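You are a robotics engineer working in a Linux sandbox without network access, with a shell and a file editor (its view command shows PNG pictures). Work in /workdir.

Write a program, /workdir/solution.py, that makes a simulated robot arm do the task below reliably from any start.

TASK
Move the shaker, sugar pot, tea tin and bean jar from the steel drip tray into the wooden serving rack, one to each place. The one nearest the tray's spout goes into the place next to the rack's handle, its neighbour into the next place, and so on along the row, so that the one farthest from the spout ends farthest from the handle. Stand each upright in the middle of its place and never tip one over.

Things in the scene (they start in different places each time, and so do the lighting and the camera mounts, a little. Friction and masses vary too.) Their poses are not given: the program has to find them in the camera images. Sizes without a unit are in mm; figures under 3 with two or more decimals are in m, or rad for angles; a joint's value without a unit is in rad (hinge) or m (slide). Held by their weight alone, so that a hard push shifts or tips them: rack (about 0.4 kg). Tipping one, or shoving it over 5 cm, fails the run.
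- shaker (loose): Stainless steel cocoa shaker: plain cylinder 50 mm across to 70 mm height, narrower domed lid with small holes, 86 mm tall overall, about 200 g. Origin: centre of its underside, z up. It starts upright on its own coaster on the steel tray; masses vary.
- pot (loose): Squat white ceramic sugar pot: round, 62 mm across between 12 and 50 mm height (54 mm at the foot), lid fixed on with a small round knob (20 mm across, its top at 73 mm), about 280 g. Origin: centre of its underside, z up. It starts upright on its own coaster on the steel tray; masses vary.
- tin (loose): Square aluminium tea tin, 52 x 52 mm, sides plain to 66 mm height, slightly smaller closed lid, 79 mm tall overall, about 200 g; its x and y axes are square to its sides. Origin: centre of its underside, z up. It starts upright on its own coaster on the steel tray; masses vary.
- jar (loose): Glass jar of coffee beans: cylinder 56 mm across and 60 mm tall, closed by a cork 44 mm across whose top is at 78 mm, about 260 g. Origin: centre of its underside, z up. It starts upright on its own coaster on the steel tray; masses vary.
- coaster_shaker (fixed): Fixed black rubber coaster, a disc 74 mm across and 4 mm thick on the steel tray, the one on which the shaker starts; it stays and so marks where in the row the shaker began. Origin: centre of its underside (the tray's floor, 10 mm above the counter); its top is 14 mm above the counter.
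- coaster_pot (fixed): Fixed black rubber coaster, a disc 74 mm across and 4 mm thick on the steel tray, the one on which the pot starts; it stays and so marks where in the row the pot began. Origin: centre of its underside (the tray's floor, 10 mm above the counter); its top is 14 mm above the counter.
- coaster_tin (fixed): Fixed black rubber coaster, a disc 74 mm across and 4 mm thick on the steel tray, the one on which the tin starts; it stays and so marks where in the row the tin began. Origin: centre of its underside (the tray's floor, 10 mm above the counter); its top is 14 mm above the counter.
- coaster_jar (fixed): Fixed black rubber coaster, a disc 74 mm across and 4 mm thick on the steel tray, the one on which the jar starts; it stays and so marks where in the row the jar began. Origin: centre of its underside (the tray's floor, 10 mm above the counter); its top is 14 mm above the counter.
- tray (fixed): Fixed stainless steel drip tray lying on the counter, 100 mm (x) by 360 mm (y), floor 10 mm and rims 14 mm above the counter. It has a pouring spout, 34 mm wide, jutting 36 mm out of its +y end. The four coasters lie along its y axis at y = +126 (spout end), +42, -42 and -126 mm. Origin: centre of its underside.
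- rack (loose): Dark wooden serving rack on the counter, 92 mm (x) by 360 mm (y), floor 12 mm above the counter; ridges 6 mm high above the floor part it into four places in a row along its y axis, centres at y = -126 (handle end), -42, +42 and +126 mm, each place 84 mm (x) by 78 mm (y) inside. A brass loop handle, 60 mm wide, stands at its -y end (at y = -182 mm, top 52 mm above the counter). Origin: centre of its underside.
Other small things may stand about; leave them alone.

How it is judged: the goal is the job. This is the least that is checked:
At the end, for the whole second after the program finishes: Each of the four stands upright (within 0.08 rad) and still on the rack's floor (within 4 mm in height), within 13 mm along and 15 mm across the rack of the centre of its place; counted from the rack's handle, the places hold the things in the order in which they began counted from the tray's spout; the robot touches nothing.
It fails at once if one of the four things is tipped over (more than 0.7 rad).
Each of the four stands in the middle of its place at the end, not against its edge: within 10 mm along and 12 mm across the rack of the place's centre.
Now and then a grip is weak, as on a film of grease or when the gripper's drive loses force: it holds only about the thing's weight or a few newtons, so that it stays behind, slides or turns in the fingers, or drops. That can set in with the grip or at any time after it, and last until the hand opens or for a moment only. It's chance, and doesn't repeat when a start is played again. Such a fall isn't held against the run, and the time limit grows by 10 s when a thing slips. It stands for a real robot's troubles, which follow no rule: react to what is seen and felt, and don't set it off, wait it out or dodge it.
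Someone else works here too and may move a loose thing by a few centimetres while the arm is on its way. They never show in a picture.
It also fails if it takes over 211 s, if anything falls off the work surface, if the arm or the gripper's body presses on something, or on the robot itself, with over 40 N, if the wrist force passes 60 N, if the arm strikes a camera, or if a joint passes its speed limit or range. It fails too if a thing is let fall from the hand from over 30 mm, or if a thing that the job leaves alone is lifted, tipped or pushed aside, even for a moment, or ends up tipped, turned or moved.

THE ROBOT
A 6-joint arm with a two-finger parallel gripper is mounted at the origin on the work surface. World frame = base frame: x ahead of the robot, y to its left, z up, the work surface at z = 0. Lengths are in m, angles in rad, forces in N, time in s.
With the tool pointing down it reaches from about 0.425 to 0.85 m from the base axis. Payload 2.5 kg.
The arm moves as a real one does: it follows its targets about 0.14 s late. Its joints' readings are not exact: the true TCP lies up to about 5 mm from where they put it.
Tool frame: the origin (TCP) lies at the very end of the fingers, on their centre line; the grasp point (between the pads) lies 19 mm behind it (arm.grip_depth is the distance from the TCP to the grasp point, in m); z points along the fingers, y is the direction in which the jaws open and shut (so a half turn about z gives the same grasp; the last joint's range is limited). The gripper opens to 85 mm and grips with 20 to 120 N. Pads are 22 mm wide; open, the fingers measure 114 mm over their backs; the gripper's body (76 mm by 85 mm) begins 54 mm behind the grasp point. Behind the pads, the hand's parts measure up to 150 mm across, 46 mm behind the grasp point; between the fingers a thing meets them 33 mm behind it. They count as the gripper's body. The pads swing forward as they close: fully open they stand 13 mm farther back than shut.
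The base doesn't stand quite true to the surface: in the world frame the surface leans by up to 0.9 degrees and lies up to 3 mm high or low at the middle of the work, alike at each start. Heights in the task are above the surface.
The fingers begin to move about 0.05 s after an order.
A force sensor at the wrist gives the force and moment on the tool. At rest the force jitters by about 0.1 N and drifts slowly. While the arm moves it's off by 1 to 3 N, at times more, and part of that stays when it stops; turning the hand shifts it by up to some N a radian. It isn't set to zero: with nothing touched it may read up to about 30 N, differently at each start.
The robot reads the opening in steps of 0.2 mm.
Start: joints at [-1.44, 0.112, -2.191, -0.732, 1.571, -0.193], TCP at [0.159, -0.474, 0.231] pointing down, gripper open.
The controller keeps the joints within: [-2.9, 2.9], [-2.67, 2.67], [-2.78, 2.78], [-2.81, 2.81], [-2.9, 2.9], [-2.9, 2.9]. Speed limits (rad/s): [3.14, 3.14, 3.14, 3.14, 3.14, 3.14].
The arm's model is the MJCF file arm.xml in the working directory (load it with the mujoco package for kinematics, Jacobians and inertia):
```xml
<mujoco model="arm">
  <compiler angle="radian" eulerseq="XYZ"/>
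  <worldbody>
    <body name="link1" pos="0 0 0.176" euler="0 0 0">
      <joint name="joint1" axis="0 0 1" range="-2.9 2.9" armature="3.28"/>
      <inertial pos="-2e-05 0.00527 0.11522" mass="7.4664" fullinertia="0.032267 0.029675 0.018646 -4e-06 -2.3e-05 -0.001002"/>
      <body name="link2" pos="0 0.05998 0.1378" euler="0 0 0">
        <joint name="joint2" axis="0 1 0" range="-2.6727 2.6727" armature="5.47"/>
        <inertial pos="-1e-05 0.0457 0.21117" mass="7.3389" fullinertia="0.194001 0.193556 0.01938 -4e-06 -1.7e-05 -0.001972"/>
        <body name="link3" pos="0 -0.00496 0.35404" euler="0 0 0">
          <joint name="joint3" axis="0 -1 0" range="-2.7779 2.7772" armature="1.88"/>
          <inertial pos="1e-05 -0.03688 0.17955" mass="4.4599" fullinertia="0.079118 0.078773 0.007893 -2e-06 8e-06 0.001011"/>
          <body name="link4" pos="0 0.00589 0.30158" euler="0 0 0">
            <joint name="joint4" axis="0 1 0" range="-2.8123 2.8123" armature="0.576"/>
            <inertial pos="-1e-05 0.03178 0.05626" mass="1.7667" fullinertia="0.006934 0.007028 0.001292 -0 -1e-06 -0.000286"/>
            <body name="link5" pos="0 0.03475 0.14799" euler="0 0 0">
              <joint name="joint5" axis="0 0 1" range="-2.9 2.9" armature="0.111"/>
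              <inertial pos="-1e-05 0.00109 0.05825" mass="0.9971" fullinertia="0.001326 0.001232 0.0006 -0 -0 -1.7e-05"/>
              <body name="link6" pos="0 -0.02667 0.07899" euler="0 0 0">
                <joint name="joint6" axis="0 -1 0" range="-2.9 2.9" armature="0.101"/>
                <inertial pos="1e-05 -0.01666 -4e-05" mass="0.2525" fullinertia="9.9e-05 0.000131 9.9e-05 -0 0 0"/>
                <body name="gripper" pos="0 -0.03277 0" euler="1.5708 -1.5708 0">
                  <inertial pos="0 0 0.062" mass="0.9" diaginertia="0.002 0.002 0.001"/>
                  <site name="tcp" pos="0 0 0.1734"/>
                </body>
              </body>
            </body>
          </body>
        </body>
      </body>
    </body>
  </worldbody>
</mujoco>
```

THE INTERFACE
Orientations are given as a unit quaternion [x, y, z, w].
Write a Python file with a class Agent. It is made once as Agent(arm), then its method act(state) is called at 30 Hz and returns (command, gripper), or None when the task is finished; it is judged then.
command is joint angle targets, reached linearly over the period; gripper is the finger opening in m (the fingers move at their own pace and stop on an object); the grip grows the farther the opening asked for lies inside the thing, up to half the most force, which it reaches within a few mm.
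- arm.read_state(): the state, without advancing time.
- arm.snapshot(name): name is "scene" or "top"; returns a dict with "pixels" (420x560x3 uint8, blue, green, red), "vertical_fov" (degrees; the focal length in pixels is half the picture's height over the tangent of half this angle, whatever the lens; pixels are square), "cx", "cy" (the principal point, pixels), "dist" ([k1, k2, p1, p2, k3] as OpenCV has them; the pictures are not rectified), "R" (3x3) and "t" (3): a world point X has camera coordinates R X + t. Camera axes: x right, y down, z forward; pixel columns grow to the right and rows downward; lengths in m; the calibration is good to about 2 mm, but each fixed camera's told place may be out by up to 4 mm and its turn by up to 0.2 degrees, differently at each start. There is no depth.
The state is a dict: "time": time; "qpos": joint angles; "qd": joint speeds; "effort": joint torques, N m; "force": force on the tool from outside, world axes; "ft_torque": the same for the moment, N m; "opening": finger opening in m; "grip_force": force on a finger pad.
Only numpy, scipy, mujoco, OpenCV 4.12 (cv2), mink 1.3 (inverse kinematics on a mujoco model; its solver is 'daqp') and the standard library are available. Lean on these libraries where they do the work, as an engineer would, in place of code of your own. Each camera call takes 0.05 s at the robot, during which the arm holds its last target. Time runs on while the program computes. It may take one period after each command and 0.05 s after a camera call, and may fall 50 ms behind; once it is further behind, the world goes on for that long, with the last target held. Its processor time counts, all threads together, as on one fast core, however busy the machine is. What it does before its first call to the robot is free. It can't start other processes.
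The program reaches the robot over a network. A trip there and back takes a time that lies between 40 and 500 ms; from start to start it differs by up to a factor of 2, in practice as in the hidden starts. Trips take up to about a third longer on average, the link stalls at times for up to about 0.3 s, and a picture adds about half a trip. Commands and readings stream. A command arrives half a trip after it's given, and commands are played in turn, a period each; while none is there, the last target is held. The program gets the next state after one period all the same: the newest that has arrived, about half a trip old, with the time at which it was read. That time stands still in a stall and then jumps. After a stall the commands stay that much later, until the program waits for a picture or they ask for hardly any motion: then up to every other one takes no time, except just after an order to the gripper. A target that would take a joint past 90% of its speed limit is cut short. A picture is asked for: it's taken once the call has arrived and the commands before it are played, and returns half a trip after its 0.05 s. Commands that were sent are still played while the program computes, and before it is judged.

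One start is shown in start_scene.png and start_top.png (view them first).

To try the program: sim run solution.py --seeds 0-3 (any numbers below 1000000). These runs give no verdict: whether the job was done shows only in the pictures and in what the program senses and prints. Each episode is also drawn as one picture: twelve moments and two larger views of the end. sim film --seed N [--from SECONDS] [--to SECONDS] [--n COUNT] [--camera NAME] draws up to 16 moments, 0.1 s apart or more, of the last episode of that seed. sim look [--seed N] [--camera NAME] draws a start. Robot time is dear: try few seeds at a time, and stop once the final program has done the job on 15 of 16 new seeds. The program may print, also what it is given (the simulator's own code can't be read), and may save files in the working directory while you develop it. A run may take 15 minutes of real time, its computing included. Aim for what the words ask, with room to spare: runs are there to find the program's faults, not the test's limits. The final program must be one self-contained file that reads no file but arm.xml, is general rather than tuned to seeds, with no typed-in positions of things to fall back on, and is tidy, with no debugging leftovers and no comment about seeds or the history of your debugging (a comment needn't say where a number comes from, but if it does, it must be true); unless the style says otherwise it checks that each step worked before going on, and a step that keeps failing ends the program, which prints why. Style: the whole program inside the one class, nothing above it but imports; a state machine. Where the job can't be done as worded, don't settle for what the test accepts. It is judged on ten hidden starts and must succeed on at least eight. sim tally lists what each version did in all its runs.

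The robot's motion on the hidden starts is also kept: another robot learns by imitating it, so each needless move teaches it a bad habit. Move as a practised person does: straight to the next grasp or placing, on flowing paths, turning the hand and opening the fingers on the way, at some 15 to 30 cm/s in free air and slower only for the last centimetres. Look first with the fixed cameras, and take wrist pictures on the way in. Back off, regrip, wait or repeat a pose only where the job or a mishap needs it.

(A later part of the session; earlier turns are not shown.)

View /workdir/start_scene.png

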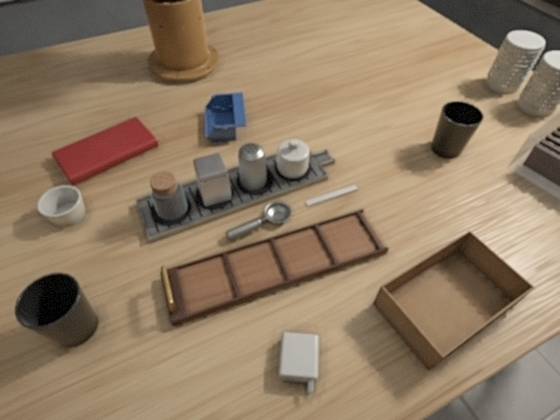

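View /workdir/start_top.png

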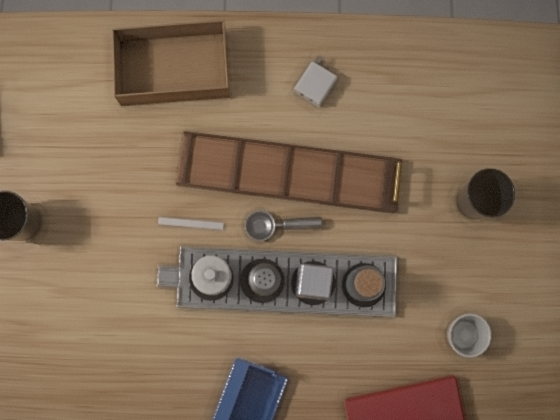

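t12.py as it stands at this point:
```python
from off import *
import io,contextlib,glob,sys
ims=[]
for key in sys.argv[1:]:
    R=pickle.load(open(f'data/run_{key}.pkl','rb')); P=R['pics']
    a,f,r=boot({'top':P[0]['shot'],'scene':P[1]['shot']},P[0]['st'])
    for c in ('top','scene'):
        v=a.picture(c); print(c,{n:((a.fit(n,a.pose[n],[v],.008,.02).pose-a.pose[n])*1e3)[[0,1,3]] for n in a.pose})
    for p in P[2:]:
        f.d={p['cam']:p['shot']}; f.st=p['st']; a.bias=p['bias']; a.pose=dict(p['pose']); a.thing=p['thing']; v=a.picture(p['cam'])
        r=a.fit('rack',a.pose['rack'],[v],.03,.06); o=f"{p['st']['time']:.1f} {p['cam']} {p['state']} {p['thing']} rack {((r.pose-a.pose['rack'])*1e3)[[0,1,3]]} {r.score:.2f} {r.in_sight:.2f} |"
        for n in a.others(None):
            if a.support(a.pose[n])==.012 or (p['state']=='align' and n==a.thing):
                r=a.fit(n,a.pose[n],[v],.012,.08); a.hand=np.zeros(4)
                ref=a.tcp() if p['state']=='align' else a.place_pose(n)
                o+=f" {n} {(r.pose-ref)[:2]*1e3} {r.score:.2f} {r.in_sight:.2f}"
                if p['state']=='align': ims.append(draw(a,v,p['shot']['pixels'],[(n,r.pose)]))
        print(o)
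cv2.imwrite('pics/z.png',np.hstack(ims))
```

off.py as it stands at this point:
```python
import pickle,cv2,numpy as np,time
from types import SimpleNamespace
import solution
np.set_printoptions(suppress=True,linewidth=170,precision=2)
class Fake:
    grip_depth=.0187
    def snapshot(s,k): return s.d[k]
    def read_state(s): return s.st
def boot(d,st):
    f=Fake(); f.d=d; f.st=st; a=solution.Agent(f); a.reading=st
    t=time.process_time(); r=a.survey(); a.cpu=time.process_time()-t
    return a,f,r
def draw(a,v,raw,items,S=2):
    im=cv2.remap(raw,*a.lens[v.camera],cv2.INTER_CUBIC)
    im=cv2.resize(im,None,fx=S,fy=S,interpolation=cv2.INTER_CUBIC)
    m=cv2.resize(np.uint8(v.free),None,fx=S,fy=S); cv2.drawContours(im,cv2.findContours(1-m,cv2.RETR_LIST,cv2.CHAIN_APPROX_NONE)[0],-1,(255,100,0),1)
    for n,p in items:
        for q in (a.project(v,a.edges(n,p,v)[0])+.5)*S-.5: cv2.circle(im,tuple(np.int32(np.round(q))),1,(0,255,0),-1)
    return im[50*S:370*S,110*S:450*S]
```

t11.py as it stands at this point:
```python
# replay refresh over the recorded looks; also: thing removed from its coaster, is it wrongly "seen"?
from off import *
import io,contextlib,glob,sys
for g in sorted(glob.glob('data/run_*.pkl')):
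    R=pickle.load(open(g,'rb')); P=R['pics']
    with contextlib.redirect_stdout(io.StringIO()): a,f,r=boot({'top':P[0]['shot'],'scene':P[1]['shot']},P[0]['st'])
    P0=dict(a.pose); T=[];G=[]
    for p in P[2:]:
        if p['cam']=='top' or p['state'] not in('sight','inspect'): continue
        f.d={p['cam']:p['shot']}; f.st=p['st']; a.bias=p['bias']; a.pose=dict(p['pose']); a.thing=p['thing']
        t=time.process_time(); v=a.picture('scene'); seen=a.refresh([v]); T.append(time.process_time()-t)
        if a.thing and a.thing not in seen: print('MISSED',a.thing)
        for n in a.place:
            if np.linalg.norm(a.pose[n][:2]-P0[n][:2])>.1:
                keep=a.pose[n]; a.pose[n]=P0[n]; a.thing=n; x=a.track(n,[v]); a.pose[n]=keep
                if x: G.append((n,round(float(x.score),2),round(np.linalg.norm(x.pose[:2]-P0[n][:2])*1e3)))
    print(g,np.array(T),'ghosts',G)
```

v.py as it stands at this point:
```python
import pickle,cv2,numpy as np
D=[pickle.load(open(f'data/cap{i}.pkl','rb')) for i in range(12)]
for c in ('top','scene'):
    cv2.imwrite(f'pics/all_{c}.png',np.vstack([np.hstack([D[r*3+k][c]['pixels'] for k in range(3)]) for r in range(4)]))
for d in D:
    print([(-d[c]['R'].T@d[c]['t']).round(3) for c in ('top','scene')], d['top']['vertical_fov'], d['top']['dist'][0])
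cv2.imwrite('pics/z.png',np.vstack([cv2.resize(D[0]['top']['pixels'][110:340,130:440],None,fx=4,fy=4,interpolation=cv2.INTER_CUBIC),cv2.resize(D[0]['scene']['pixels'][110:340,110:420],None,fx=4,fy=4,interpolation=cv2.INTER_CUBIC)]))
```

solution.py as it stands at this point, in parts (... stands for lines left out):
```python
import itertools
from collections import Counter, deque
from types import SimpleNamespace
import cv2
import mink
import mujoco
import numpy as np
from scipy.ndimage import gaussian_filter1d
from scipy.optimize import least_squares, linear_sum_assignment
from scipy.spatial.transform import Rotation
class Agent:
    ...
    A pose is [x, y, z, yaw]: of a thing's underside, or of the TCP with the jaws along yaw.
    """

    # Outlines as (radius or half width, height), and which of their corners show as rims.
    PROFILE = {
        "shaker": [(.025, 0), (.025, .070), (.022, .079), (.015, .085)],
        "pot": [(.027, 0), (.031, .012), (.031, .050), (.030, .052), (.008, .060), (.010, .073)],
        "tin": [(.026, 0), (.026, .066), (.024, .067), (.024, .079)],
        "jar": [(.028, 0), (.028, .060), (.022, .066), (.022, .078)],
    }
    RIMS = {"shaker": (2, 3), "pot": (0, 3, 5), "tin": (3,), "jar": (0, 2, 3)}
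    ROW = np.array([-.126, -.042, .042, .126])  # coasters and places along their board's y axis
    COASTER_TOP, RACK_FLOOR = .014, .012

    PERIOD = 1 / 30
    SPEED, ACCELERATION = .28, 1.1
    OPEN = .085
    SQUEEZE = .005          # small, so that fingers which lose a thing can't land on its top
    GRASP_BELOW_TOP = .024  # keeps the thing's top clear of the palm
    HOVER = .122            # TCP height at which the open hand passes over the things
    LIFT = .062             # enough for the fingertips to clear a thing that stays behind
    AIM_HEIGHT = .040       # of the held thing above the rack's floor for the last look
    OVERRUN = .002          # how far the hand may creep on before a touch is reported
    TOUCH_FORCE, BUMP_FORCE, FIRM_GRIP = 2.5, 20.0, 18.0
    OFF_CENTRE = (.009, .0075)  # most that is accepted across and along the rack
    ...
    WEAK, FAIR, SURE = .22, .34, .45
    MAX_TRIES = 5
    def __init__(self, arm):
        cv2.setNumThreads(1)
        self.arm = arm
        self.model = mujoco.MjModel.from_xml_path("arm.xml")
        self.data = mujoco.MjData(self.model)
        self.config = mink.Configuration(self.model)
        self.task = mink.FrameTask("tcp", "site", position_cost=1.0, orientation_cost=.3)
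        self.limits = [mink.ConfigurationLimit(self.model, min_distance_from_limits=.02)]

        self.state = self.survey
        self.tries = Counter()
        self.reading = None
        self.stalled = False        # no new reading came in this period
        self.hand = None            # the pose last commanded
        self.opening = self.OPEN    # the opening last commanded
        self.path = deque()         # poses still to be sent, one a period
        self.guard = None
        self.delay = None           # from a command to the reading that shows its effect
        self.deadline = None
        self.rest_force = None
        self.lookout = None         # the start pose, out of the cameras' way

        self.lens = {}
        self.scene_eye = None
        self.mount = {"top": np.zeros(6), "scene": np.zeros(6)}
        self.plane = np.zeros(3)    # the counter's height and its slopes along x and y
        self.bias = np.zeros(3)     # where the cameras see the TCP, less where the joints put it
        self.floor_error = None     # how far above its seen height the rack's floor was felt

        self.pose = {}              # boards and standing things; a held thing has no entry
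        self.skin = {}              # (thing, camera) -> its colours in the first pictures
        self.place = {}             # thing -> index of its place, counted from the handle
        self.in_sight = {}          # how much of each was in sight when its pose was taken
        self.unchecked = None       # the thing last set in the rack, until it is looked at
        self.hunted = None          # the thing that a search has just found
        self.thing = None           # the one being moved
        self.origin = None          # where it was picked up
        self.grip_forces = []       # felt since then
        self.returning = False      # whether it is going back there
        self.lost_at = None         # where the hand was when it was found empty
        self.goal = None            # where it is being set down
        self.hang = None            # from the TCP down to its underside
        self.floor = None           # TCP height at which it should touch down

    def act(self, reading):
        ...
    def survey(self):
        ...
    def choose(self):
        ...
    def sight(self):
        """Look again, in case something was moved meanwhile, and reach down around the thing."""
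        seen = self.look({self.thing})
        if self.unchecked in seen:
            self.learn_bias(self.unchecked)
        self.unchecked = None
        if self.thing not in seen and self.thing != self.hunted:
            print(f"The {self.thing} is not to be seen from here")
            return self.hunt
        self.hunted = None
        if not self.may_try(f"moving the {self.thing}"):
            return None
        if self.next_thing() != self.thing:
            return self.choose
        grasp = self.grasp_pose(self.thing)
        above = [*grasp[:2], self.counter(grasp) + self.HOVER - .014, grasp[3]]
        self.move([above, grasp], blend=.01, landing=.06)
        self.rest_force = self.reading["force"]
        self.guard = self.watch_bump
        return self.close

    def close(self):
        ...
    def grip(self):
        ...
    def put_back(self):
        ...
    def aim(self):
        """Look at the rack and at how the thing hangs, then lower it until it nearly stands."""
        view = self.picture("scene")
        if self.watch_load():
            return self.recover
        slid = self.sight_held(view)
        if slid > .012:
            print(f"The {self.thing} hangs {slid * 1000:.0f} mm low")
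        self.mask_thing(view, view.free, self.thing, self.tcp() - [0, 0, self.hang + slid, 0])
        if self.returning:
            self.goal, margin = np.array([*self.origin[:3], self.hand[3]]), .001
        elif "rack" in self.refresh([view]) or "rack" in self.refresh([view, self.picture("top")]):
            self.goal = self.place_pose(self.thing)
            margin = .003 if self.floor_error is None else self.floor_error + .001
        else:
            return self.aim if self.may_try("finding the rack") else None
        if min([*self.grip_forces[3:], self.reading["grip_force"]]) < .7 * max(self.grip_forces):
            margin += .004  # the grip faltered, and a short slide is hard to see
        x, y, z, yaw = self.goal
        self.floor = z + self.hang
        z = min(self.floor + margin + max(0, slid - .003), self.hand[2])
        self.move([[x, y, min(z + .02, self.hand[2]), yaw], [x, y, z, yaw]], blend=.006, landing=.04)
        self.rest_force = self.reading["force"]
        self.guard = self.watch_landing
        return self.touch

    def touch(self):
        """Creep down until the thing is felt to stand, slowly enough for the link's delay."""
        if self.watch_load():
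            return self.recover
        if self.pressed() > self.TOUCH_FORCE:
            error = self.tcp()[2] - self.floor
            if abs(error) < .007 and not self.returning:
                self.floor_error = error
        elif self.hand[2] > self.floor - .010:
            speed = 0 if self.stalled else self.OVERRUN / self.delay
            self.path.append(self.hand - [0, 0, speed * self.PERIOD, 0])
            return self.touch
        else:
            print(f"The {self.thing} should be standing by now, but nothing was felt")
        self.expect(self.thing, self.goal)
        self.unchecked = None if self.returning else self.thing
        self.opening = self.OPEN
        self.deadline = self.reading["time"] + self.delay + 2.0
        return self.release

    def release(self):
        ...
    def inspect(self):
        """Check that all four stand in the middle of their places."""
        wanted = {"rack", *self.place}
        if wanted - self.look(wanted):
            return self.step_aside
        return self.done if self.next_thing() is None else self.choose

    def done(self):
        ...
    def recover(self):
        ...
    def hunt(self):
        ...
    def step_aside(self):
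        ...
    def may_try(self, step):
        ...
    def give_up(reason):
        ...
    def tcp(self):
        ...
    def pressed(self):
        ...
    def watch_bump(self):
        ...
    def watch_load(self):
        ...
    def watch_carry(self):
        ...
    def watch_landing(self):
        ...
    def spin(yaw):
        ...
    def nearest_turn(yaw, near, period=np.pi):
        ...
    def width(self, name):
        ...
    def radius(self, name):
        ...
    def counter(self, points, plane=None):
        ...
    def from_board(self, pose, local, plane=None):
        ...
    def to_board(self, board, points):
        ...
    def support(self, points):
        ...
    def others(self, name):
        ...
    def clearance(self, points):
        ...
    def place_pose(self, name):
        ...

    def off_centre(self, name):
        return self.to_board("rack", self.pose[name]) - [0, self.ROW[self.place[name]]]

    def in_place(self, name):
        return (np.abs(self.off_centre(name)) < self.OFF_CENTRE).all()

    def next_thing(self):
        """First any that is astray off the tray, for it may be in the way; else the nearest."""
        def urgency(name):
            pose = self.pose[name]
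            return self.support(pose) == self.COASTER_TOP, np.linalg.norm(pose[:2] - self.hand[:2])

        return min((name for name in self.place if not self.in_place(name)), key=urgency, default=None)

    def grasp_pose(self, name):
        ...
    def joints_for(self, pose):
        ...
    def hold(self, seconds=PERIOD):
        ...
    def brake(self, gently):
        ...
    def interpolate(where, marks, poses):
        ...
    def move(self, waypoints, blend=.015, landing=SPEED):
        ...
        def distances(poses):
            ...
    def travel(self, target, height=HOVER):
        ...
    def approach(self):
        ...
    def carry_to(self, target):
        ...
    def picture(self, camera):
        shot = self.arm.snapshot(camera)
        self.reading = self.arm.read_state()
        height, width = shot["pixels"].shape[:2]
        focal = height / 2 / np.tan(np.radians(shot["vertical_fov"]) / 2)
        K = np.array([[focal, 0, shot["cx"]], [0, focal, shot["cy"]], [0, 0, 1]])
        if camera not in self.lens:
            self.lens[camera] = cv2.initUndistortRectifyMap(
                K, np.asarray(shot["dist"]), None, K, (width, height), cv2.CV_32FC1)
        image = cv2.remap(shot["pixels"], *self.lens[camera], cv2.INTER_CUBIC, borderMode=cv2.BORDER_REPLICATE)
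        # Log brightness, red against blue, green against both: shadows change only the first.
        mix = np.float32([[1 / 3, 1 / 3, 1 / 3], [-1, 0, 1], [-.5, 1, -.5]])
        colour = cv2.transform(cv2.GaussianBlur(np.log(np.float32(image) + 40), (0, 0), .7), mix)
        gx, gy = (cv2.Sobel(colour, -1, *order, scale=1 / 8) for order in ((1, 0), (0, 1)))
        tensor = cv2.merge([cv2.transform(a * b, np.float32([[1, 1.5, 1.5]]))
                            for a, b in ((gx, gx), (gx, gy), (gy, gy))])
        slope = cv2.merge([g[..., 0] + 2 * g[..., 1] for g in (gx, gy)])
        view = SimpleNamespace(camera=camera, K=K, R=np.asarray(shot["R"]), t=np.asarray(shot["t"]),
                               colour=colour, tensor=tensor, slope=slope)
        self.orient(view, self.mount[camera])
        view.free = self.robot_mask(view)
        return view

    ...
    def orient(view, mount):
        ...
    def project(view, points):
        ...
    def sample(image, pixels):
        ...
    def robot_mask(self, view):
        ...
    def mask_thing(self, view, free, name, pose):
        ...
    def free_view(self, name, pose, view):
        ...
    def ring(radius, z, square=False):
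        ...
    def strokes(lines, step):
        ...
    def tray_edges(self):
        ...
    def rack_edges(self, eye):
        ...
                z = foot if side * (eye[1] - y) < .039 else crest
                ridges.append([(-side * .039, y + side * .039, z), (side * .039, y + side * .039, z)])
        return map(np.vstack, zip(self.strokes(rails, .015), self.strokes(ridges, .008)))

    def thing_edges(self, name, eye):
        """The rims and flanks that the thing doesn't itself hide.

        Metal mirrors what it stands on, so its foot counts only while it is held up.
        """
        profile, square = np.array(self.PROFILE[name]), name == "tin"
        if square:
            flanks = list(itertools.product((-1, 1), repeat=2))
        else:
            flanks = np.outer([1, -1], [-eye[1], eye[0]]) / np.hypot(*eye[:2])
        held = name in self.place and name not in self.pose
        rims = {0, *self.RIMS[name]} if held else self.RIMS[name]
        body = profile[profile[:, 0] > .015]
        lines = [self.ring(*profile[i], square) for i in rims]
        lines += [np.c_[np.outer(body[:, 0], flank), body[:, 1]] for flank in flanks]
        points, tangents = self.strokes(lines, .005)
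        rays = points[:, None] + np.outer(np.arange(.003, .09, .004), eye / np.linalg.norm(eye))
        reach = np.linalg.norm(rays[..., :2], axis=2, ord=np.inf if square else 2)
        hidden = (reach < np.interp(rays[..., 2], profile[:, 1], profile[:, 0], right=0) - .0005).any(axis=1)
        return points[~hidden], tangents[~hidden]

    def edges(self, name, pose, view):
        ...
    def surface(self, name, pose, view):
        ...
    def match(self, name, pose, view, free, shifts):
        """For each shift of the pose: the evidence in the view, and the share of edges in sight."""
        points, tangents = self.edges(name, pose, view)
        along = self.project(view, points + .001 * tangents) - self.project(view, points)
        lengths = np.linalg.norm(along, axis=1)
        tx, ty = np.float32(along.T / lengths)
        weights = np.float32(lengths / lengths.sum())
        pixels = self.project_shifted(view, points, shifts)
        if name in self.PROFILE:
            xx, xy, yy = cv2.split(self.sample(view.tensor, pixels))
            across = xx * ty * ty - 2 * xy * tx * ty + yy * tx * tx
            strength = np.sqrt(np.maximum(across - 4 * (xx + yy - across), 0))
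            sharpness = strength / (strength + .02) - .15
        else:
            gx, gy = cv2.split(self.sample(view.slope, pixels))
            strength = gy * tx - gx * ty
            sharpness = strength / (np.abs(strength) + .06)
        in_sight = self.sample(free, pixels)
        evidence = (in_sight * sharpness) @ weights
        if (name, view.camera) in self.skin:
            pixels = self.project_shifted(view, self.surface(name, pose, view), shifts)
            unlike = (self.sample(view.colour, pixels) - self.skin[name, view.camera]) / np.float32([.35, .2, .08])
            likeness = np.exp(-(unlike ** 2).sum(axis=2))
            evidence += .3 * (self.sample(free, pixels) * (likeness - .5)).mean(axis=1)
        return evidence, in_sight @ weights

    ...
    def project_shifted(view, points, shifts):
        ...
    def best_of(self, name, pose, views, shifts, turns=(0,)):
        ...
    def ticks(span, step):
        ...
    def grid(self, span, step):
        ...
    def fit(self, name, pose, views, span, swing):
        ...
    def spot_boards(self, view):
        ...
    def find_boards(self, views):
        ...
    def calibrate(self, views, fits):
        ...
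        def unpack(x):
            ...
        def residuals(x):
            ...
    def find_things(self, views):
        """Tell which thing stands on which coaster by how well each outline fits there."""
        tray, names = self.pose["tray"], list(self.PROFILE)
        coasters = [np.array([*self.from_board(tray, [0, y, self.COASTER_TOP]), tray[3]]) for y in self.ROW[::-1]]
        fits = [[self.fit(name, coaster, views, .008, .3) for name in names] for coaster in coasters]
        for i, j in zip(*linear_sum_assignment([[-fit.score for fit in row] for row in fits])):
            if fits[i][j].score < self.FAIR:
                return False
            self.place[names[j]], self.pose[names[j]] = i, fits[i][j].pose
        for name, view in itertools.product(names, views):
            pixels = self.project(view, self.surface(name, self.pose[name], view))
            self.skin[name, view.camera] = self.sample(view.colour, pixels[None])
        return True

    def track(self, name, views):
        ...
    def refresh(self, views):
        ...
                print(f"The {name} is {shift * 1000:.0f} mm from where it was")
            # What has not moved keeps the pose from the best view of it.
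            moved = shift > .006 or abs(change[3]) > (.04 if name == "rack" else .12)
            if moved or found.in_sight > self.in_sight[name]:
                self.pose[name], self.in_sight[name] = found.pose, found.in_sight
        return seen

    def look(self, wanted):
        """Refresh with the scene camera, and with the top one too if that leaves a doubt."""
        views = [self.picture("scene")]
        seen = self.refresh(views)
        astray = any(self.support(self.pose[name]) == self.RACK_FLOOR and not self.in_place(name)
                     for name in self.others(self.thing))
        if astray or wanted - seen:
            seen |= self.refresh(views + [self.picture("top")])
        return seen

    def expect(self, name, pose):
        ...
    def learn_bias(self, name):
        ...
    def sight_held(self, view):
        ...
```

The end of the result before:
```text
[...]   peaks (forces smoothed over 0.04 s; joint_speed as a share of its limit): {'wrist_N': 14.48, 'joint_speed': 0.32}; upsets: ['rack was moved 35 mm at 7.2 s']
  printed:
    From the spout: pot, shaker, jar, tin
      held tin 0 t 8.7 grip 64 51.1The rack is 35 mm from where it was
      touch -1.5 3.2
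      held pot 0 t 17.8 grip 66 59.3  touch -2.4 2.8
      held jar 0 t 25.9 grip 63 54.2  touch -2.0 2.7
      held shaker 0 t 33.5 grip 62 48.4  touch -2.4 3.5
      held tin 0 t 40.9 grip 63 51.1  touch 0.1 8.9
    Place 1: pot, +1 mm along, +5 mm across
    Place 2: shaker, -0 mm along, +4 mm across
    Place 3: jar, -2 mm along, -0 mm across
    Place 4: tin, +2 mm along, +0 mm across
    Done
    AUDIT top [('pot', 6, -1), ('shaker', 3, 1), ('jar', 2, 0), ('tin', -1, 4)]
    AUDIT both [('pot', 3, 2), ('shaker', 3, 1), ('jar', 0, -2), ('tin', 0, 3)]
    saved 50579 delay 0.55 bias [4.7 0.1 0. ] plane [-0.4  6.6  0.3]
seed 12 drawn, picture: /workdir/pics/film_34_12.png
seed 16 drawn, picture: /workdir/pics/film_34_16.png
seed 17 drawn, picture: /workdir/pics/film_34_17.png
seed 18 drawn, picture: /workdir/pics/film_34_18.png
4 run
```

```bash
cd /workdir; export OMP_NUM_THREADS=1 OPENBLAS_NUM_THREADS=1;  python t12.py 50579 | cut -c1-220; cat > a3.py <<'E'
import pickle,sys,numpy as np,mujoco,cv2
m=mujoco.MjModel.from_xml_path('arm.xml');d=mujoco.MjData(m)
def fk(q): d.qpos[:]=q; mujoco.mj_forward(m,d); return d.site_xpos[0].copy()
rows=[]
for key in sys.argv[1:]:
    R=pickle.load(open(f'data/run_{key}.pkl','rb')); L=[l for l in R['log'] if l[3]!='audit']
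    T=np.array([l[0]['time'] for l in L]); X=np.array([fk(l[0]['qpos']) for l in L]); im=np.full((520,1700,3),255,np.uint8)
    cv2.polylines(im,[np.int32(np.c_[250-X[:,1]*800,700-X[:,0]*900])],0,(0,0,0))
    for n,p in {**R['pics'][2]['pose']}.items():
        if n not in('tray','rack'): 
            for q,c in((p,(255,0,0)),(R['pose'][n],(0,160,0))): cv2.circle(im,(int(250-q[1]*800),int(700-q[0]*900)),24,c)
    V=np.linalg.norm(np.diff(X,axis=0),axis=1)/np.maximum(np.diff(T),1e-3)
    cv2.polylines(im,[np.int32(np.c_[600+T[1:]*25,500-V*700])],0,(0,0,255)); cv2.polylines(im,[np.int32(np.c_[600+T*25,260-X[:,2]*1000])],0,(0,0,0))
    cv2.line(im,(600,290),(1700,290),(200,200,200)); rows.append(im)
cv2.imwrite('pics/z.png',np.vstack(rows))
E
python a3.py 118928 51928
```

View /workdir/pics/z.png

```text
From the spout: pot, shaker, jar, tin
top {'rack': array([-0.5,  0. ,  0. ]), 'tray': array([-0.5,  0. ,  0. ]), 'pot': array([2. , 0.5, 0. ]), 'shaker': array([2.5, 0. , 0. ]), 'jar': array([ 1.5, -0.5,  0. ]), 'tin': array([1., 1., 0.])}
scene {'rack': array([0.5 , 0.  , 5.13]), 'tray': array([ 0., -1.,  0.]), 'pot': array([-2. ,  1.5,  0. ]), 'shaker': array([0., 0., 0.]), 'jar': array([-0.5, -0.5,  0. ]), 'tin': array([0., 0., 0.])}
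4.4 scene sight tin rack [0.75 0.   7.69] 0.43 0.75 |
8.7 scene aim tin rack [10.5  33.    7.69] 0.42 0.99 |
13.8 scene sight pot rack [ 0.    0.75 -7.69] 0.46 0.92 | tin [ 5.5 -7. ] 0.35 1.00
17.8 scene aim pot rack [0. 0. 0.] 0.41 0.88 | tin [-1.15 -2.52] 0.34 1.00
22.1 scene sight jar rack [-0.75  0.    7.69] 0.32 0.54 | pot [5.  1.5] 0.61 1.00 tin [-0.15 -4.02] 0.41 0.72
25.9 scene aim jar rack [0. 0. 0.] 0.35 0.81 | pot [5. 1.] 0.66 1.00 tin [-0.15 -4.02] 0.38 0.67
29.9 scene sight shaker rack [0. 0. 0.] 0.36 0.64 | pot [3.  1.5] 0.61 1.00 tin [-15.15  -1.52] 0.07 0.12 jar [ 0. -2.] 0.54 1.00
33.5 scene aim shaker rack [-0.75  0.75  0.  ] 0.30 0.74 | pot [5.5 1.5] 0.61 1.00 tin [ 4.85 -7.52] 0.37 0.95 jar [ 1. -2.] 0.58 0.99
37.6 scene sight tin rack [-0.75  0.75  0.  ] 0.34 0.65 | shaker [4. 0.] 0.49 1.00 pot [5. 1.] 0.66 1.00 tin [ 4.85 -7.02] 0.36 0.89 jar [ 0.  -2.5] 0.56 1.00
40.9 scene aim tin rack [0. 0. 0.] 0.35 0.74 | shaker [3.5 1. ] 0.43 1.00 pot [5. 1.] 0.65 1.00 jar [ 0.5 -3. ] 0.57 1.00
43.7 scene inspect None rack [0.   0.   7.69] 0.34 0.67 | shaker [3. 1.] 0.48 1.00 pot [5. 1.] 0.66 1.00 tin [0. 2.] 0.34 0.93 jar [ 1.  -2.5] 0.57 1.00
47.9 top audit None rack [0.75 0.   0.  ] 0.39 0.96 | shaker [3.  1.5] 0.66 1.00 pot [ 7.  -0.5] 0.77 1.00 tin [-1.   3.5] 0.67 1.00 jar [ 2.5 -0.5] 0.73 1.00
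48.5 scene audit None rack [-0.75  0.    7.69] 0.34 0.67 | shaker [ 3.5 -0.5] 0.49 1.00 pot [4.5 2. ] 0.67 1.00 tin [0. 2.] 0.33 1.00 jar [ 0.5 -2. ] 0.54 1.00
Traceback (most recent call last):
  File "/workdir/t12.py", line 19, in <module>
    cv2.imwrite('pics/z.png',np.hstack(ims))
                             ~~~~~~~~~^^^^^
ValueError: need at least one array to concatenate
```

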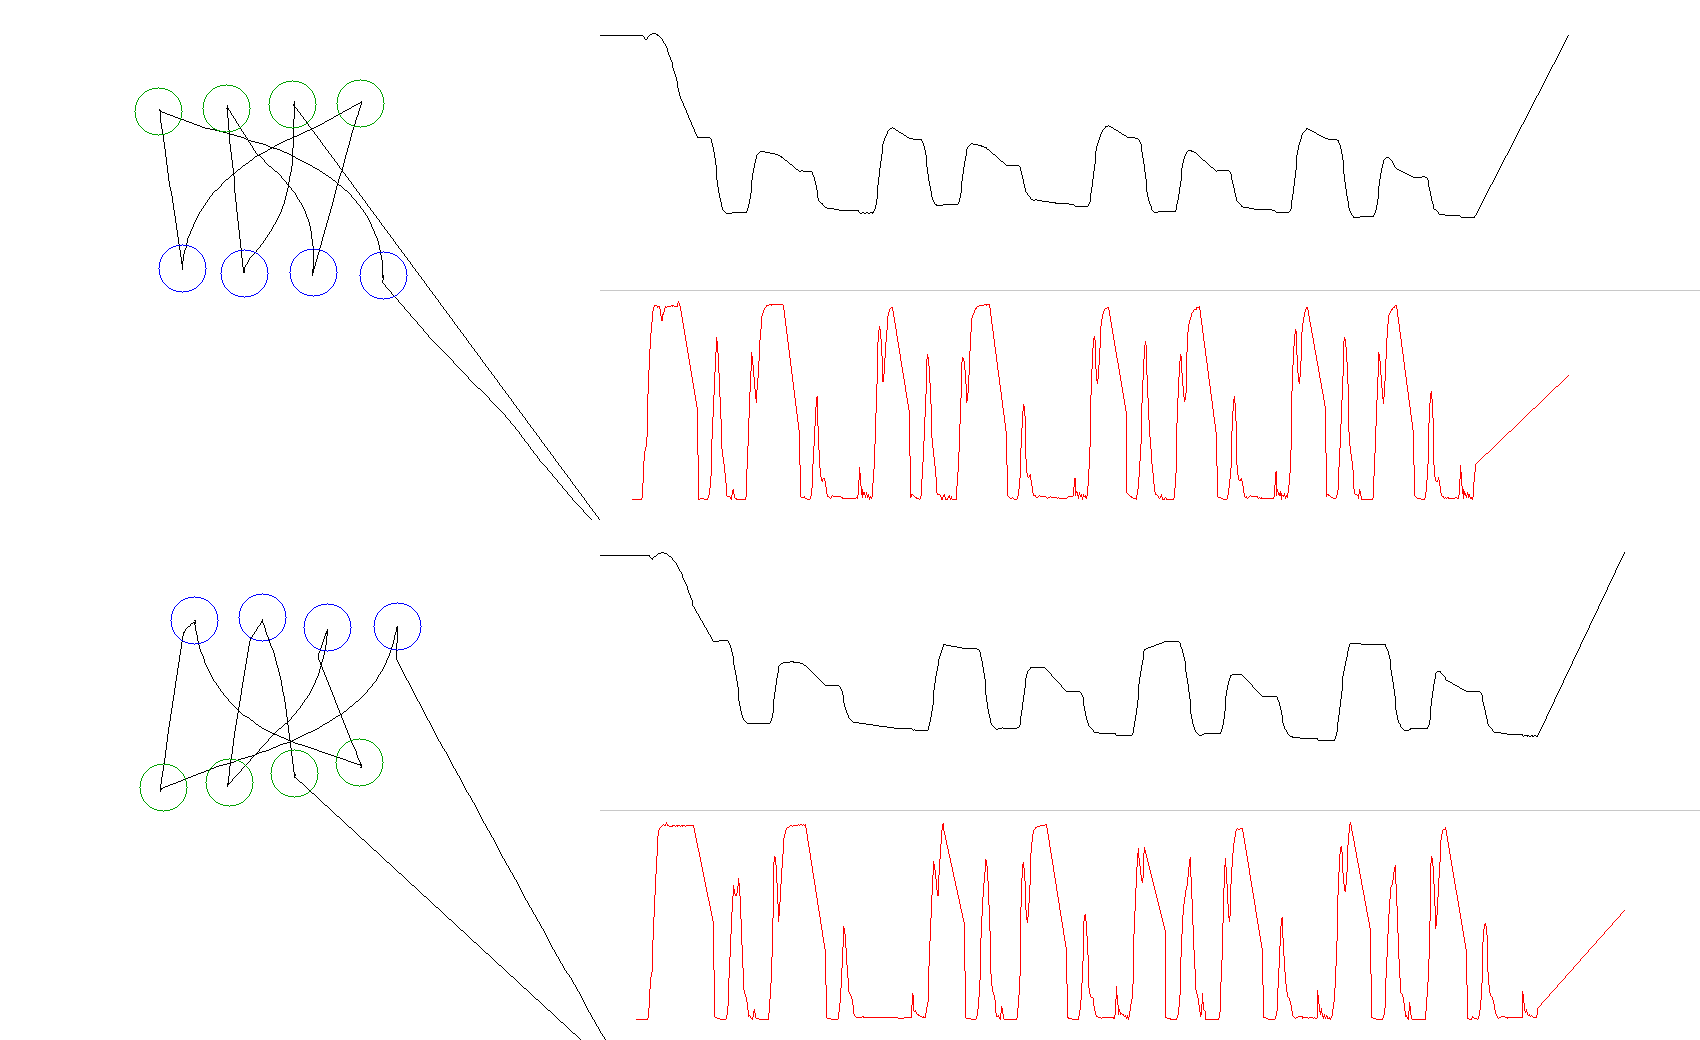

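```bash
cd /workdir; cat > t16.py <<'E'
from off import *
import io,contextlib,glob,sys,re,types
src=open('solution.py').read()
C=[]
for g in sorted(glob.glob('data/run_*.pkl')):
    R=pickle.load(open(g,'rb')); P=R['pics']
    with contextlib.redirect_stdout(io.StringIO()): a,f,r=boot({'top':P[0]['shot'],'scene':P[1]['shot']},P[0]['st'])
    V=[a.picture('top'),a.picture('scene')]; P0=dict(a.pose)
    for n in ('tin','shaker'): C.append((a,V[1],n,P0,a.fit(n,P0[n],V[:1],.006,.1).pose,'tray'))
    if P[-1]['state']!='audit': continue
    f.d={'top':P[-2]['shot']}; f.st=P[-2]['st']; top=a.picture('top'); a.pose=dict(R['pose'])
    GT={n:a.fit(n,a.pose[n],[top],.008,.1).pose for n in a.place}
    for i,p in enumerate(P):
        if p['cam']=='top': continue
        f.d={'scene':p['shot']}; f.st=p['st']; a.bias=p['bias']; v=a.picture('scene')
        for n in ('tin','shaker'):
            if n in p['pose'] and np.linalg.norm(p['pose'][n][:2]-GT[n][:2])<.015 and not any(q['thing']==n and q['state']=='aim' for q in P[i:]): C.append((a,v,n,p['pose'],GT[n],'rack'))
def ev(label,n,subs):
    s=src
    for x,y in subs: assert x in s,x; s=s.replace(x,y)
    m=types.ModuleType('m'); exec(s,m.__dict__); E={'tray':[],'rack':[]};M=[]
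    for a,v,nn,P,gt,w in C:
        if nn!=n: continue
        a.__class__=m.Agent; a.pose=P; r=a.fit(n,gt,[v],.01,.1)
        if r.in_sight>.6: E[w].append((r.pose-gt)[:2]*1e3); M.append(r.score)
    print(n,label,*[f"{w} {len(e)} mean{np.mean(e,0)} sd{np.std(e,0)} max{np.abs(e).max(0)}" for w,e in E.items()],np.percentile(M,[0,20]))
lid=lambda r:('(.024, .067), (.024, .079)',f'({r}, .067), ({r}, .079)')
chroma=lambda k:('[[1, 1.5, 1.5]]',f'[[1, {k}, {k}]]')
soft=lambda k:('(strength + .02)',f'(strength + {k})')
body=lambda r:('"tin": [(.026, 0), (.026, .066)',f'"tin": [({r}, 0), ({r}, .066)')
flank=('itertools.product((-1, 1), repeat=2))','itertools.product((-.96, .96), repeat=2))')
ev('base','tin',[]); ev('lid23','tin',[lid(.023)]); ev('lid22','tin',[lid(.022)]); ev('flank','tin',[flank]); ev('flank+23','tin',[flank,lid(.023)]);ev('flank+22','tin',[flank,lid(.0225)]); ev('soft','tin',[soft(.04),flank,lid(.023)]); ev('base','shaker',[]); ev('soft','shaker',[soft(.04)])
E
export OMP_NUM_THREADS=1 OPENBLAS_NUM_THREADS=1; python t16.py
```

```text
Traceback (most recent call last):
  File "/workdir/t16.py", line 9, in <module>
    for n in ('tin','shaker'): C.append((a,V[1],n,P0,a.fit(n,P0[n],V[:1],.006,.1).pose,'tray'))
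                                                             ~~^^^
KeyError: 'tin'
```

```bash
cd /workdir; cat > t17.py <<'E'
from off import *
import io,contextlib,glob
D=[(g,pickle.load(open(g,'rb'))) for g in sorted(glob.glob('data/run_*.pkl'))]
D=[(g,{'top':R['pics'][0]['shot'],'scene':R['pics'][1]['shot']},R['pics'][0]['st']) for g,R in D]
for g,d,st in D:
    f=Fake(); f.d=d; f.st=st; a=solution.Agent(f); V=[a.picture('top'),a.picture('scene')]
    S=[]; fit=a.fit
    def spy(n,*k):
        r=fit(n,*k); S.append((n,round(float(r.score),2))); return r
    a.fit=spy; ok=a.find_boards(V); B=[s for _,s in S]; S.clear()
    ok2=ok and a.find_things(V); M=np.array([s for _,s in S]).reshape(-1,4)
    print(g,ok,ok2,B,*( (np.sort(M,1)[:,-1],np.sort(M,1)[:,-2]) if ok else ()))
E
export OMP_NUM_THREADS=1 OPENBLAS_NUM_THREADS=1; python t17.py
```

```text
data/run_106507.pkl True True [0.47, 0.49, 0.48, 0.6, 0.57, 0.36] [0.52 0.51 0.59 0.45] [0.38 0.23 0.31 0.44]
data/run_118928.pkl True True [0.36, 0.41, 0.48, 0.45, 0.41, 0.43] [0.34 0.6  0.49 0.54] [0.34 0.25 0.27 0.36]
data/run_1803.pkl True False [0.42, 0.45, 0.45, 0.48, 0.44, 0.36] [0.48 0.54 0.34 0.48] [0.36 0.23 0.32 0.23]
data/run_20872.pkl True True [0.5, 0.45, 0.5, 0.43, 0.41, 0.39] [0.42 0.48 0.52 0.59] [0.27 0.42 0.37 0.31]
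data/run_20903.pkl True True [0.45, 0.46, 0.5, 0.42, 0.4, 0.42] [0.48 0.57 0.61 0.44] [0.18 0.43 0.3  0.4 ]
data/run_22637.pkl True True [0.44, 0.45, 0.49, 0.51, 0.48, 0.42] [0.43 0.59 0.54 0.5 ] [0.41 0.35 0.39 0.27]
data/run_25369.pkl True True [0.38, 0.44, 0.47, 0.5, 0.47, 0.38] [0.53 0.53 0.41 0.54] [0.22 0.38 0.31 0.29]
data/run_30384.pkl True True [0.52, 0.51, 0.49, 0.55, 0.51, 0.35] [0.47 0.57 0.41 0.5 ] [0.36 0.27 0.38 0.29]
data/run_3520.pkl True True [0.47, 0.48, 0.52, 0.51, 0.48, 0.48] [0.5  0.61 0.42 0.51] [0.34 0.31 0.37 0.23]
data/run_36911.pkl True True [0.46, 0.46, 0.43, 0.46, 0.43, 0.37] [0.37 0.57 0.59 0.61] [0.35 0.3  0.29 0.45]
data/run_42816.pkl True True [0.37, 0.43, 0.46, 0.43, 0.4, 0.46] [0.41 0.56 0.59 0.48] [0.32 0.39 0.29 0.24]
data/run_47285.pkl True True [0.44, 0.44, 0.51, 0.47, 0.44, 0.41] [0.38 0.46 0.59 0.57] [0.27 0.25 0.41 0.3 ]
data/run_47533.pkl True True [0.45, 0.45, 0.52, 0.48, 0.45, 0.41] [0.53 0.53 0.42 0.51] [0.23 0.38 0.39 0.3 ]
data/run_50579.pkl True True [0.42, 0.43, 0.45, 0.47, 0.43, 0.38] [0.5  0.43 0.54 0.56] [0.26 0.37 0.38 0.33]
data/run_51928.pkl True True [0.42, 0.41, 0.44, 0.43, 0.4, 0.43] [0.42 0.57 0.58 0.42] [0.21 0.42 0.27 0.35]
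data/run_58569.pkl True True [0.43, 0.44, 0.46, 0.44, 0.41, 0.33] [0.38 0.44 0.59 0.53] [0.27 0.22 0.31 0.39]
data/run_70905.pkl True True [0.52, 0.53, 0.53, 0.57, 0.53, 0.43] [0.53 0.45 0.54 0.57] [0.39 0.43 0.33 0.29]
```

```bash
cd /workdir; python - <<'E'
s=open('solution.py').read()
def rep(a,b,n=1):
    global s
    assert s.count(a)==n,(s.count(a),a); s=s.replace(a,b)
rep('''        Metal mirrors what it stands on, so its foot counts only while it is held up.
''','''        Metal mirrors what it stands on, so its foot is left out once it is known to stand.
''')
rep('''        held = name in self.place and name not in self.pose
        rims = {0, *self.RIMS[name]} if held else self.RIMS[name]''','''        rims = self.RIMS[name] if name in self.pose else {0, *self.RIMS[name]}''')
rep("fits[i][j].score < self.FAIR","fits[i][j].score < self.WEAK")
open('solution.py','w').write(s)
E
cat > t17.py <<'E'
from off import *
import io,contextlib,glob,itertools
D=[(g,pickle.load(open(g,'rb'))) for g in sorted(glob.glob('data/run_*.pkl'))]
D=[(g,{'top':R['pics'][0]['shot'],'scene':R['pics'][1]['shot']},R['pics'][0]['st']) for g,R in D]
d=pickle.load(open('data/cap0.pkl','rb')); D+=[(i,pickle.load(open(f'data/cap{i}.pkl','rb')),d['state']) for i in (0,1)]
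for g,d,st in D:
    f=Fake(); f.d=d; f.st=st; a=solution.Agent(f); V=[a.picture('top'),a.picture('scene')]
    S=[]; fit=a.fit
    def spy(n,*k):
        r=fit(n,*k); S.append((n,round(float(r.score),2))); return r
    a.fit=spy; ok=a.find_boards(V); S.clear()
    ok2=ok and a.find_things(V); M=np.array([s for _,s in S[:16]]).reshape(-1,4)
    T=sorted(M[range(4),p].sum() for p in itertools.permutations(range(4)))
    tint=[a.sample(V[0].colour,a.project(V[0],a.from_board(a.pose[b],[[(x,sg*y,z) for x in a.ticks(.01,.005)] for y in Y+a.ticks(.006,.002)])))[...,1].mean(1) for b,Y,z in (('tray',.2,.01),('rack',-.182,.05)) for sg in (1,-1)]
    print(g,ok2,M.max(1).min(),'margin',round(T[-1]-T[-2],2),'spout',np.array([tint[0].mean(),tint[1].mean()]),'handle',np.array([tint[2].max(),tint[3].max()]))
E
export OMP_NUM_THREADS=1 OPENBLAS_NUM_THREADS=1; python t17.py; python t16.py
```

```text
data/run_106507.pkl True 0.49 margin 0.16 spout [-0.01  0.35] handle [0.57 0.37]
data/run_118928.pkl True 0.37 margin 0.17 spout [0.01 0.31] handle [0.49 0.35]
data/run_1803.pkl True 0.38 margin 0.15 spout [-0.02  0.32] handle [0.53 0.35]
data/run_20872.pkl True 0.42 margin 0.18 spout [0.02 0.31] handle [0.54 0.34]
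data/run_20903.pkl True 0.47 margin 0.18 spout [-0.01  0.3 ] handle [0.49 0.31]
data/run_22637.pkl True 0.46 margin 0.14 spout [0.01 0.32] handle [0.54 0.34]
data/run_25369.pkl True 0.41 margin 0.21 spout [0.   0.35] handle [0.62 0.36]
data/run_30384.pkl True 0.41 margin 0.08 spout [-0.    0.34] handle [0.56 0.38]
data/run_3520.pkl True 0.48 margin 0.22 spout [0.01 0.37] handle [0.58 0.37]
data/run_36911.pkl True 0.41 margin 0.18 spout [-0.    0.34] handle [0.5  0.35]
data/run_42816.pkl True 0.42 margin 0.23 spout [0.01 0.33] handle [0.55 0.33]
data/run_47285.pkl True 0.36 margin 0.22 spout [0.01 0.35] handle [0.53 0.38]
data/run_47533.pkl True 0.44 margin 0.15 spout [0.02 0.31] handle [0.44 0.36]
data/run_50579.pkl True 0.44 margin 0.18 spout [-0.03  0.32] handle [0.52 0.33]
data/run_51928.pkl True 0.41 margin 0.16 spout [-0.    0.34] handle [0.56 0.38]
data/run_58569.pkl True 0.38 margin 0.2 spout [-0.01  0.31] handle [0.51 0.33]
data/run_70905.pkl True 0.48 margin 0.13 spout [0.02 0.37] handle [0.6  0.38]
0 True 0.47 margin 0.24 spout [-0.01  0.35] handle [0.56 0.36]
1 True 0.39 margin 0.2 spout [-0.    0.34] handle [0.56 0.36]
tin base tray 17 mean[-1.09 -0.44] sd[2.28 1.03] max[7. 2.] rack 27 mean[-1.09 -0.48] sd[1.73 1.41] max[5. 3.] [0.34 0.46]
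tin lid23 tray 17 mean[-1.29 -0.26] sd[2.81 1.15] max[8.5 2.5] rack 27 mean[-1.39 -0.3 ] sd[2.26 1.66] max[6.  3.5] [0.34 0.45]
tin lid22 tray 17 mean[-2.12 -0.44] sd[3.01 1.44] max[9.5 3. ] rack 27 mean[-2.65 -0.37] sd[1.78 1.52] max[5.5 2.5] [0.33 0.43]
tin flank tray 17 mean[-1.24 -0.35] sd[1.38 1.55] max[4.5 3. ] rack 27 mean[-1.54 -0.2 ] sd[1.53 1.49] max[4. 3.] [0.34 0.48]
tin flank+23 tray 17 mean[-1.03 -0.21] sd[1.78 1.48] max[4.5 2.5] rack 27 mean[-1.5  -0.33] sd[2.01 1.51] max[4.5 3. ] [0.33 0.46]
tin flank+22 tray 17 mean[-0.91 -0.29] sd[2.76 1.68] max[10.   3.5] rack 27 mean[-1.76 -0.37] sd[1.71 1.78] max[4.5 3.5] [0.31 0.45]
tin soft tray 17 mean[-1.15 -0.06] sd[2.74 1.41] max[10.   2.5] rack 27 mean[-1.09 -0.22] sd[1.6 1.6] max[4.5 3. ] [0.23 0.36]
shaker base tray 17 mean[-0.76 -0.65] sd[1.51 1.96] max[3.  4.5] rack 45 mean[-0.23 -1.27] sd[0.98 0.63] max[2.5 2.5] [0.35 0.44]
shaker soft tray 17 mean[-0.91 -0.56] sd[1.4  1.78] max[3.  4.5] rack 45 mean[-0.33 -1.24] sd[0.94 0.64] max[2.5 2.5] [0.25 0.33]
```

```bash
cd /workdir; python - <<'E'
s=open('solution.py').read()
def rep(a,b,n=1):
    global s
    assert s.count(a)==n,(s.count(a),a); s=s.replace(a,b)
rep("itertools.product((-1, 1), repeat=2))","itertools.product((-.96, .96), repeat=2))  # its corners are rounded")
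rep('''        for i, j in zip(*linear_sum_assignment([[-fit.score for fit in row] for row in fits])):
''','''        scores = np.array([[fit.score for fit in row] for row in fits])
        jar, top = names.index("jar"), views[0]
        corks = np.array([self.surface("jar", row[jar].pose, top) for row in fits])
        scores[:, jar] += .5 * self.sample(top.colour, self.project(top, corks))[..., 1].mean(axis=1)
        for i, j in zip(*linear_sum_assignment(scores, maximize=True)):
''')
rep('''by how well each outline fits there."""''','''by its outline, and the jar by its reddish cork too."""''')
rep('''    def look(self, wanted):
        """Refresh with the scene camera, and with the top one too if that leaves a doubt."""
        views = [self.picture("scene")]
        seen = self.refresh(views)''','''    def look(self, view, wanted):
        """Refresh from the scene camera's view, and from the top one too if that leaves a doubt."""
        seen = self.refresh([view])''')
rep('seen |= self.refresh(views + [self.picture("top")])','seen |= self.refresh([view, self.picture("top")])')
rep("self.look({self.thing})",'self.look(self.picture("scene"), {self.thing})')
rep("self.look(wanted)",'self.look(self.picture("scene"), wanted)')
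rep('''            self.goal, margin = np.array([*self.origin[:3], self.hand[3]]), .001
        elif "rack" in self.refresh([view]) or "rack" in self.refresh([view, self.picture("top")]):
            self.goal = self.place_pose(self.thing)
            margin = .003 if self.floor_error is None else self.floor_error + .001
        else:
            return self.aim if self.may_try("finding the rack") else None
''','''            self.goal = np.array([*self.origin[:3], self.hand[3]])
        elif "rack" in self.look(view, {"rack"}):
            self.goal = self.place_pose(self.thing)
        else:
            return self.aim if self.may_try("finding the rack") else None
        margin = self.floor_error + .001 if self.from_tray_to_rack() else .002
''')
rep("if abs(error) < .007 and not self.returning:","if abs(error) < .007 and self.from_tray_to_rack():")
rep("self.floor_error = None     # how far above its seen height the rack's floor was felt","self.floor_error = .001     # how far above the expected height the rack was last felt")
rep('''    def next_thing(self''','''    def from_tray_to_rack(self):
        return self.support(self.origin) == self.COASTER_TOP and not self.returning

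    def next_thing(self''')
open('solution.py','w').write(s)
E
python mkdev.py; export OMP_NUM_THREADS=1 OPENBLAS_NUM_THREADS=1; python t12.py 50579 2>/dev/null| grep -o "tin \[[^]]*\]"; python t4.py 2>/dev/null | grep spout | head -12
cat dev.py > inj.py; cat >> inj.py <<'E'
Dev=Agent
class Agent(Dev):
    """fault injection: stale pose for the 1st and 3rd things, a dropped load on the 2nd carry"""
    n=0;k=0;drop=0
    def choose(s):
        s.n+=1; t=s.next_thing()
        if s.n in(1,4) and t:
            a=np.random.rand()*6.28; s.pose[t]=s.pose[t]+[.035*np.cos(a),.022*np.sin(a),0,.3]; print('INJECT stale',t)
        return super().choose()
    def carry_to(s,t):
        super().carry_to(t); s.k+=1
        if s.k==2: s.drop=int(len(s.path)*np.random.uniform(.15,.55))
    def act(s,st):
        r=super().act(st)
        if s.drop and len(s.path)<=s.drop:
            print('INJECT drop',s.thing,st['time']); s.drop=0; s.open_for=7
        if getattr(s,'open_for',0)>0 and r: s.open_for-=1; return r[0],s.width(s.thing)+.0003
        return r
E
sim run inj.py --seeds 19-21
```

```text
tin [ 1. -3.]
tin [-0.15 -4.02]
tin [-0.65 -3.52]
tin [-0.15 -4.02]
tin [-11.15  -8.52]
tin [ 4.35 -5.52]
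tin [ 5.85 -8.02]
tin [1.5 1. ]
tin [-0.5  4. ]
tin [1.  1.5]
From the spout: pot, shaker, jar, tin
From the spout: shaker, tin, pot, jar
From the spout: shaker, jar, pot, tin
From the spout: jar, pot, shaker, tin
From the spout: tin, jar, pot, shaker
From the spout: jar, tin, pot, shaker
From the spout: pot, jar, shaker, tin
From the spout: pot, jar, shaker, tin
From the spout: jar, pot, shaker, tin
From the spout: shaker, tin, jar, pot
From the spout: jar, shaker, tin, pot
From the spout: jar, pot, shaker, tin
seed 19: ran (32.18 s, 1.35 s of it while the program computed)
  peaks (forces smoothed over 0.04 s; joint_speed as a share of its limit): {'wrist_N': 11.35, 'joint_speed': 0.33}
  printed:
    From the spout: shaker, pot, tin, jar
    INJECT stale jar
    The jar is 29 mm from where it was
      held jar 0 t 8.8 grip 64 54.2  touch 1.1 3.3
    INJECT drop shaker 16.3417
    The shaker has slipped out
    The shaker is not to be seen standing upright
    The shaker is not to be seen standing upright
    The shaker is not to be seen standing upright
    The shaker is not to be seen standing upright
    The shaker is not to be seen standing upright
    The shaker is not to be seen standing upright
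    Stopped: finding every thing standing upright keeps failing
    saved 38336 delay 0.62 bias [ 0. -0.  0.] plane [-0.3  6.   6.4]
seed 20: ran (29.96 s, 4.97 s of it while the program computed)
  peaks (forces smoothed over 0.04 s; joint_speed as a share of its limit): {'wrist_N': 13.06, 'joint_speed': 0.35}; upsets: ['rack was moved 26 mm at 3.6 s']
  printed:
    From the spout: tin, shaker, pot, jar
    INJECT stale jar
    The rack is 25 mm from where it was
    The jar is 35 mm from where it was
      held jar 0 t 8.1 grip 64 54.2  touch -3.3 2.7
    INJECT drop tin 15.1083
    The tin has slipped out
    The tin is not to be seen standing upright
    The tin is not to be seen standing upright
    The tin is not to be seen standing upright
    The tin is not to be seen standing upright
    The tin is not to be seen standing upright
    The tin is not to be seen standing upright
    Stopped: finding every thing standing upright keeps failing
    saved 101028 delay 0.46 bias [0.1 0.  0. ] plane [-0.3  2.4 -0.5]
seed 21: ran (45.74 s, 1.57 s of it while the program computed)
  peaks (forces smoothed over 0.04 s; joint_speed as a share of its limit): {'wrist_N': 11.66, 'joint_speed': 0.32}
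  printed:
    From the spout: jar, tin, pot, shaker
    INJECT stale shaker
    The shaker is 30 mm from where it was
      held shaker 0 t 8.1 grip 62 48.2  touch -2.0 2.9
    INJECT drop tin 15.3417
    The tin has slipped out
    The tin is not to be seen standing upright
      held pot 0 t 28.9 grip 65 59.3  touch -2.4 3.1
    INJECT stale jar
    The jar is 29 mm from where it was
      held jar 0 t 37.4 grip 63 54.2  touch -3.6 2.5
    Place 1: jar, -0 mm along, +1 mm across
    Place 2: tin, +2 mm along, +7 mm across
    Place 3: pot, +0 mm along, +2 mm across
    Place 4: shaker, -2 mm along, +1 mm across
    Done
    AUDIT top [('jar', 1, 0), ('tin', 7, 2), ('pot', 3, -1), ('shaker', 2, -1)]
    AUDIT both [('jar', 0, 0), ('tin', 6, 2), ('pot', 2, 0), ('shaker', 2, -1)]
    saved 58187 delay 0.51 bias [1.6 0.2 0. ] plane [ 0.2  4.1 -1.7]
seed 19 drawn, picture: /workdir/pics/film_37_19.png
seed 20 drawn, picture: /workdir/pics/film_37_20.png
seed 21 drawn, picture: /workdir/pics/film_37_21.png
3 run
```

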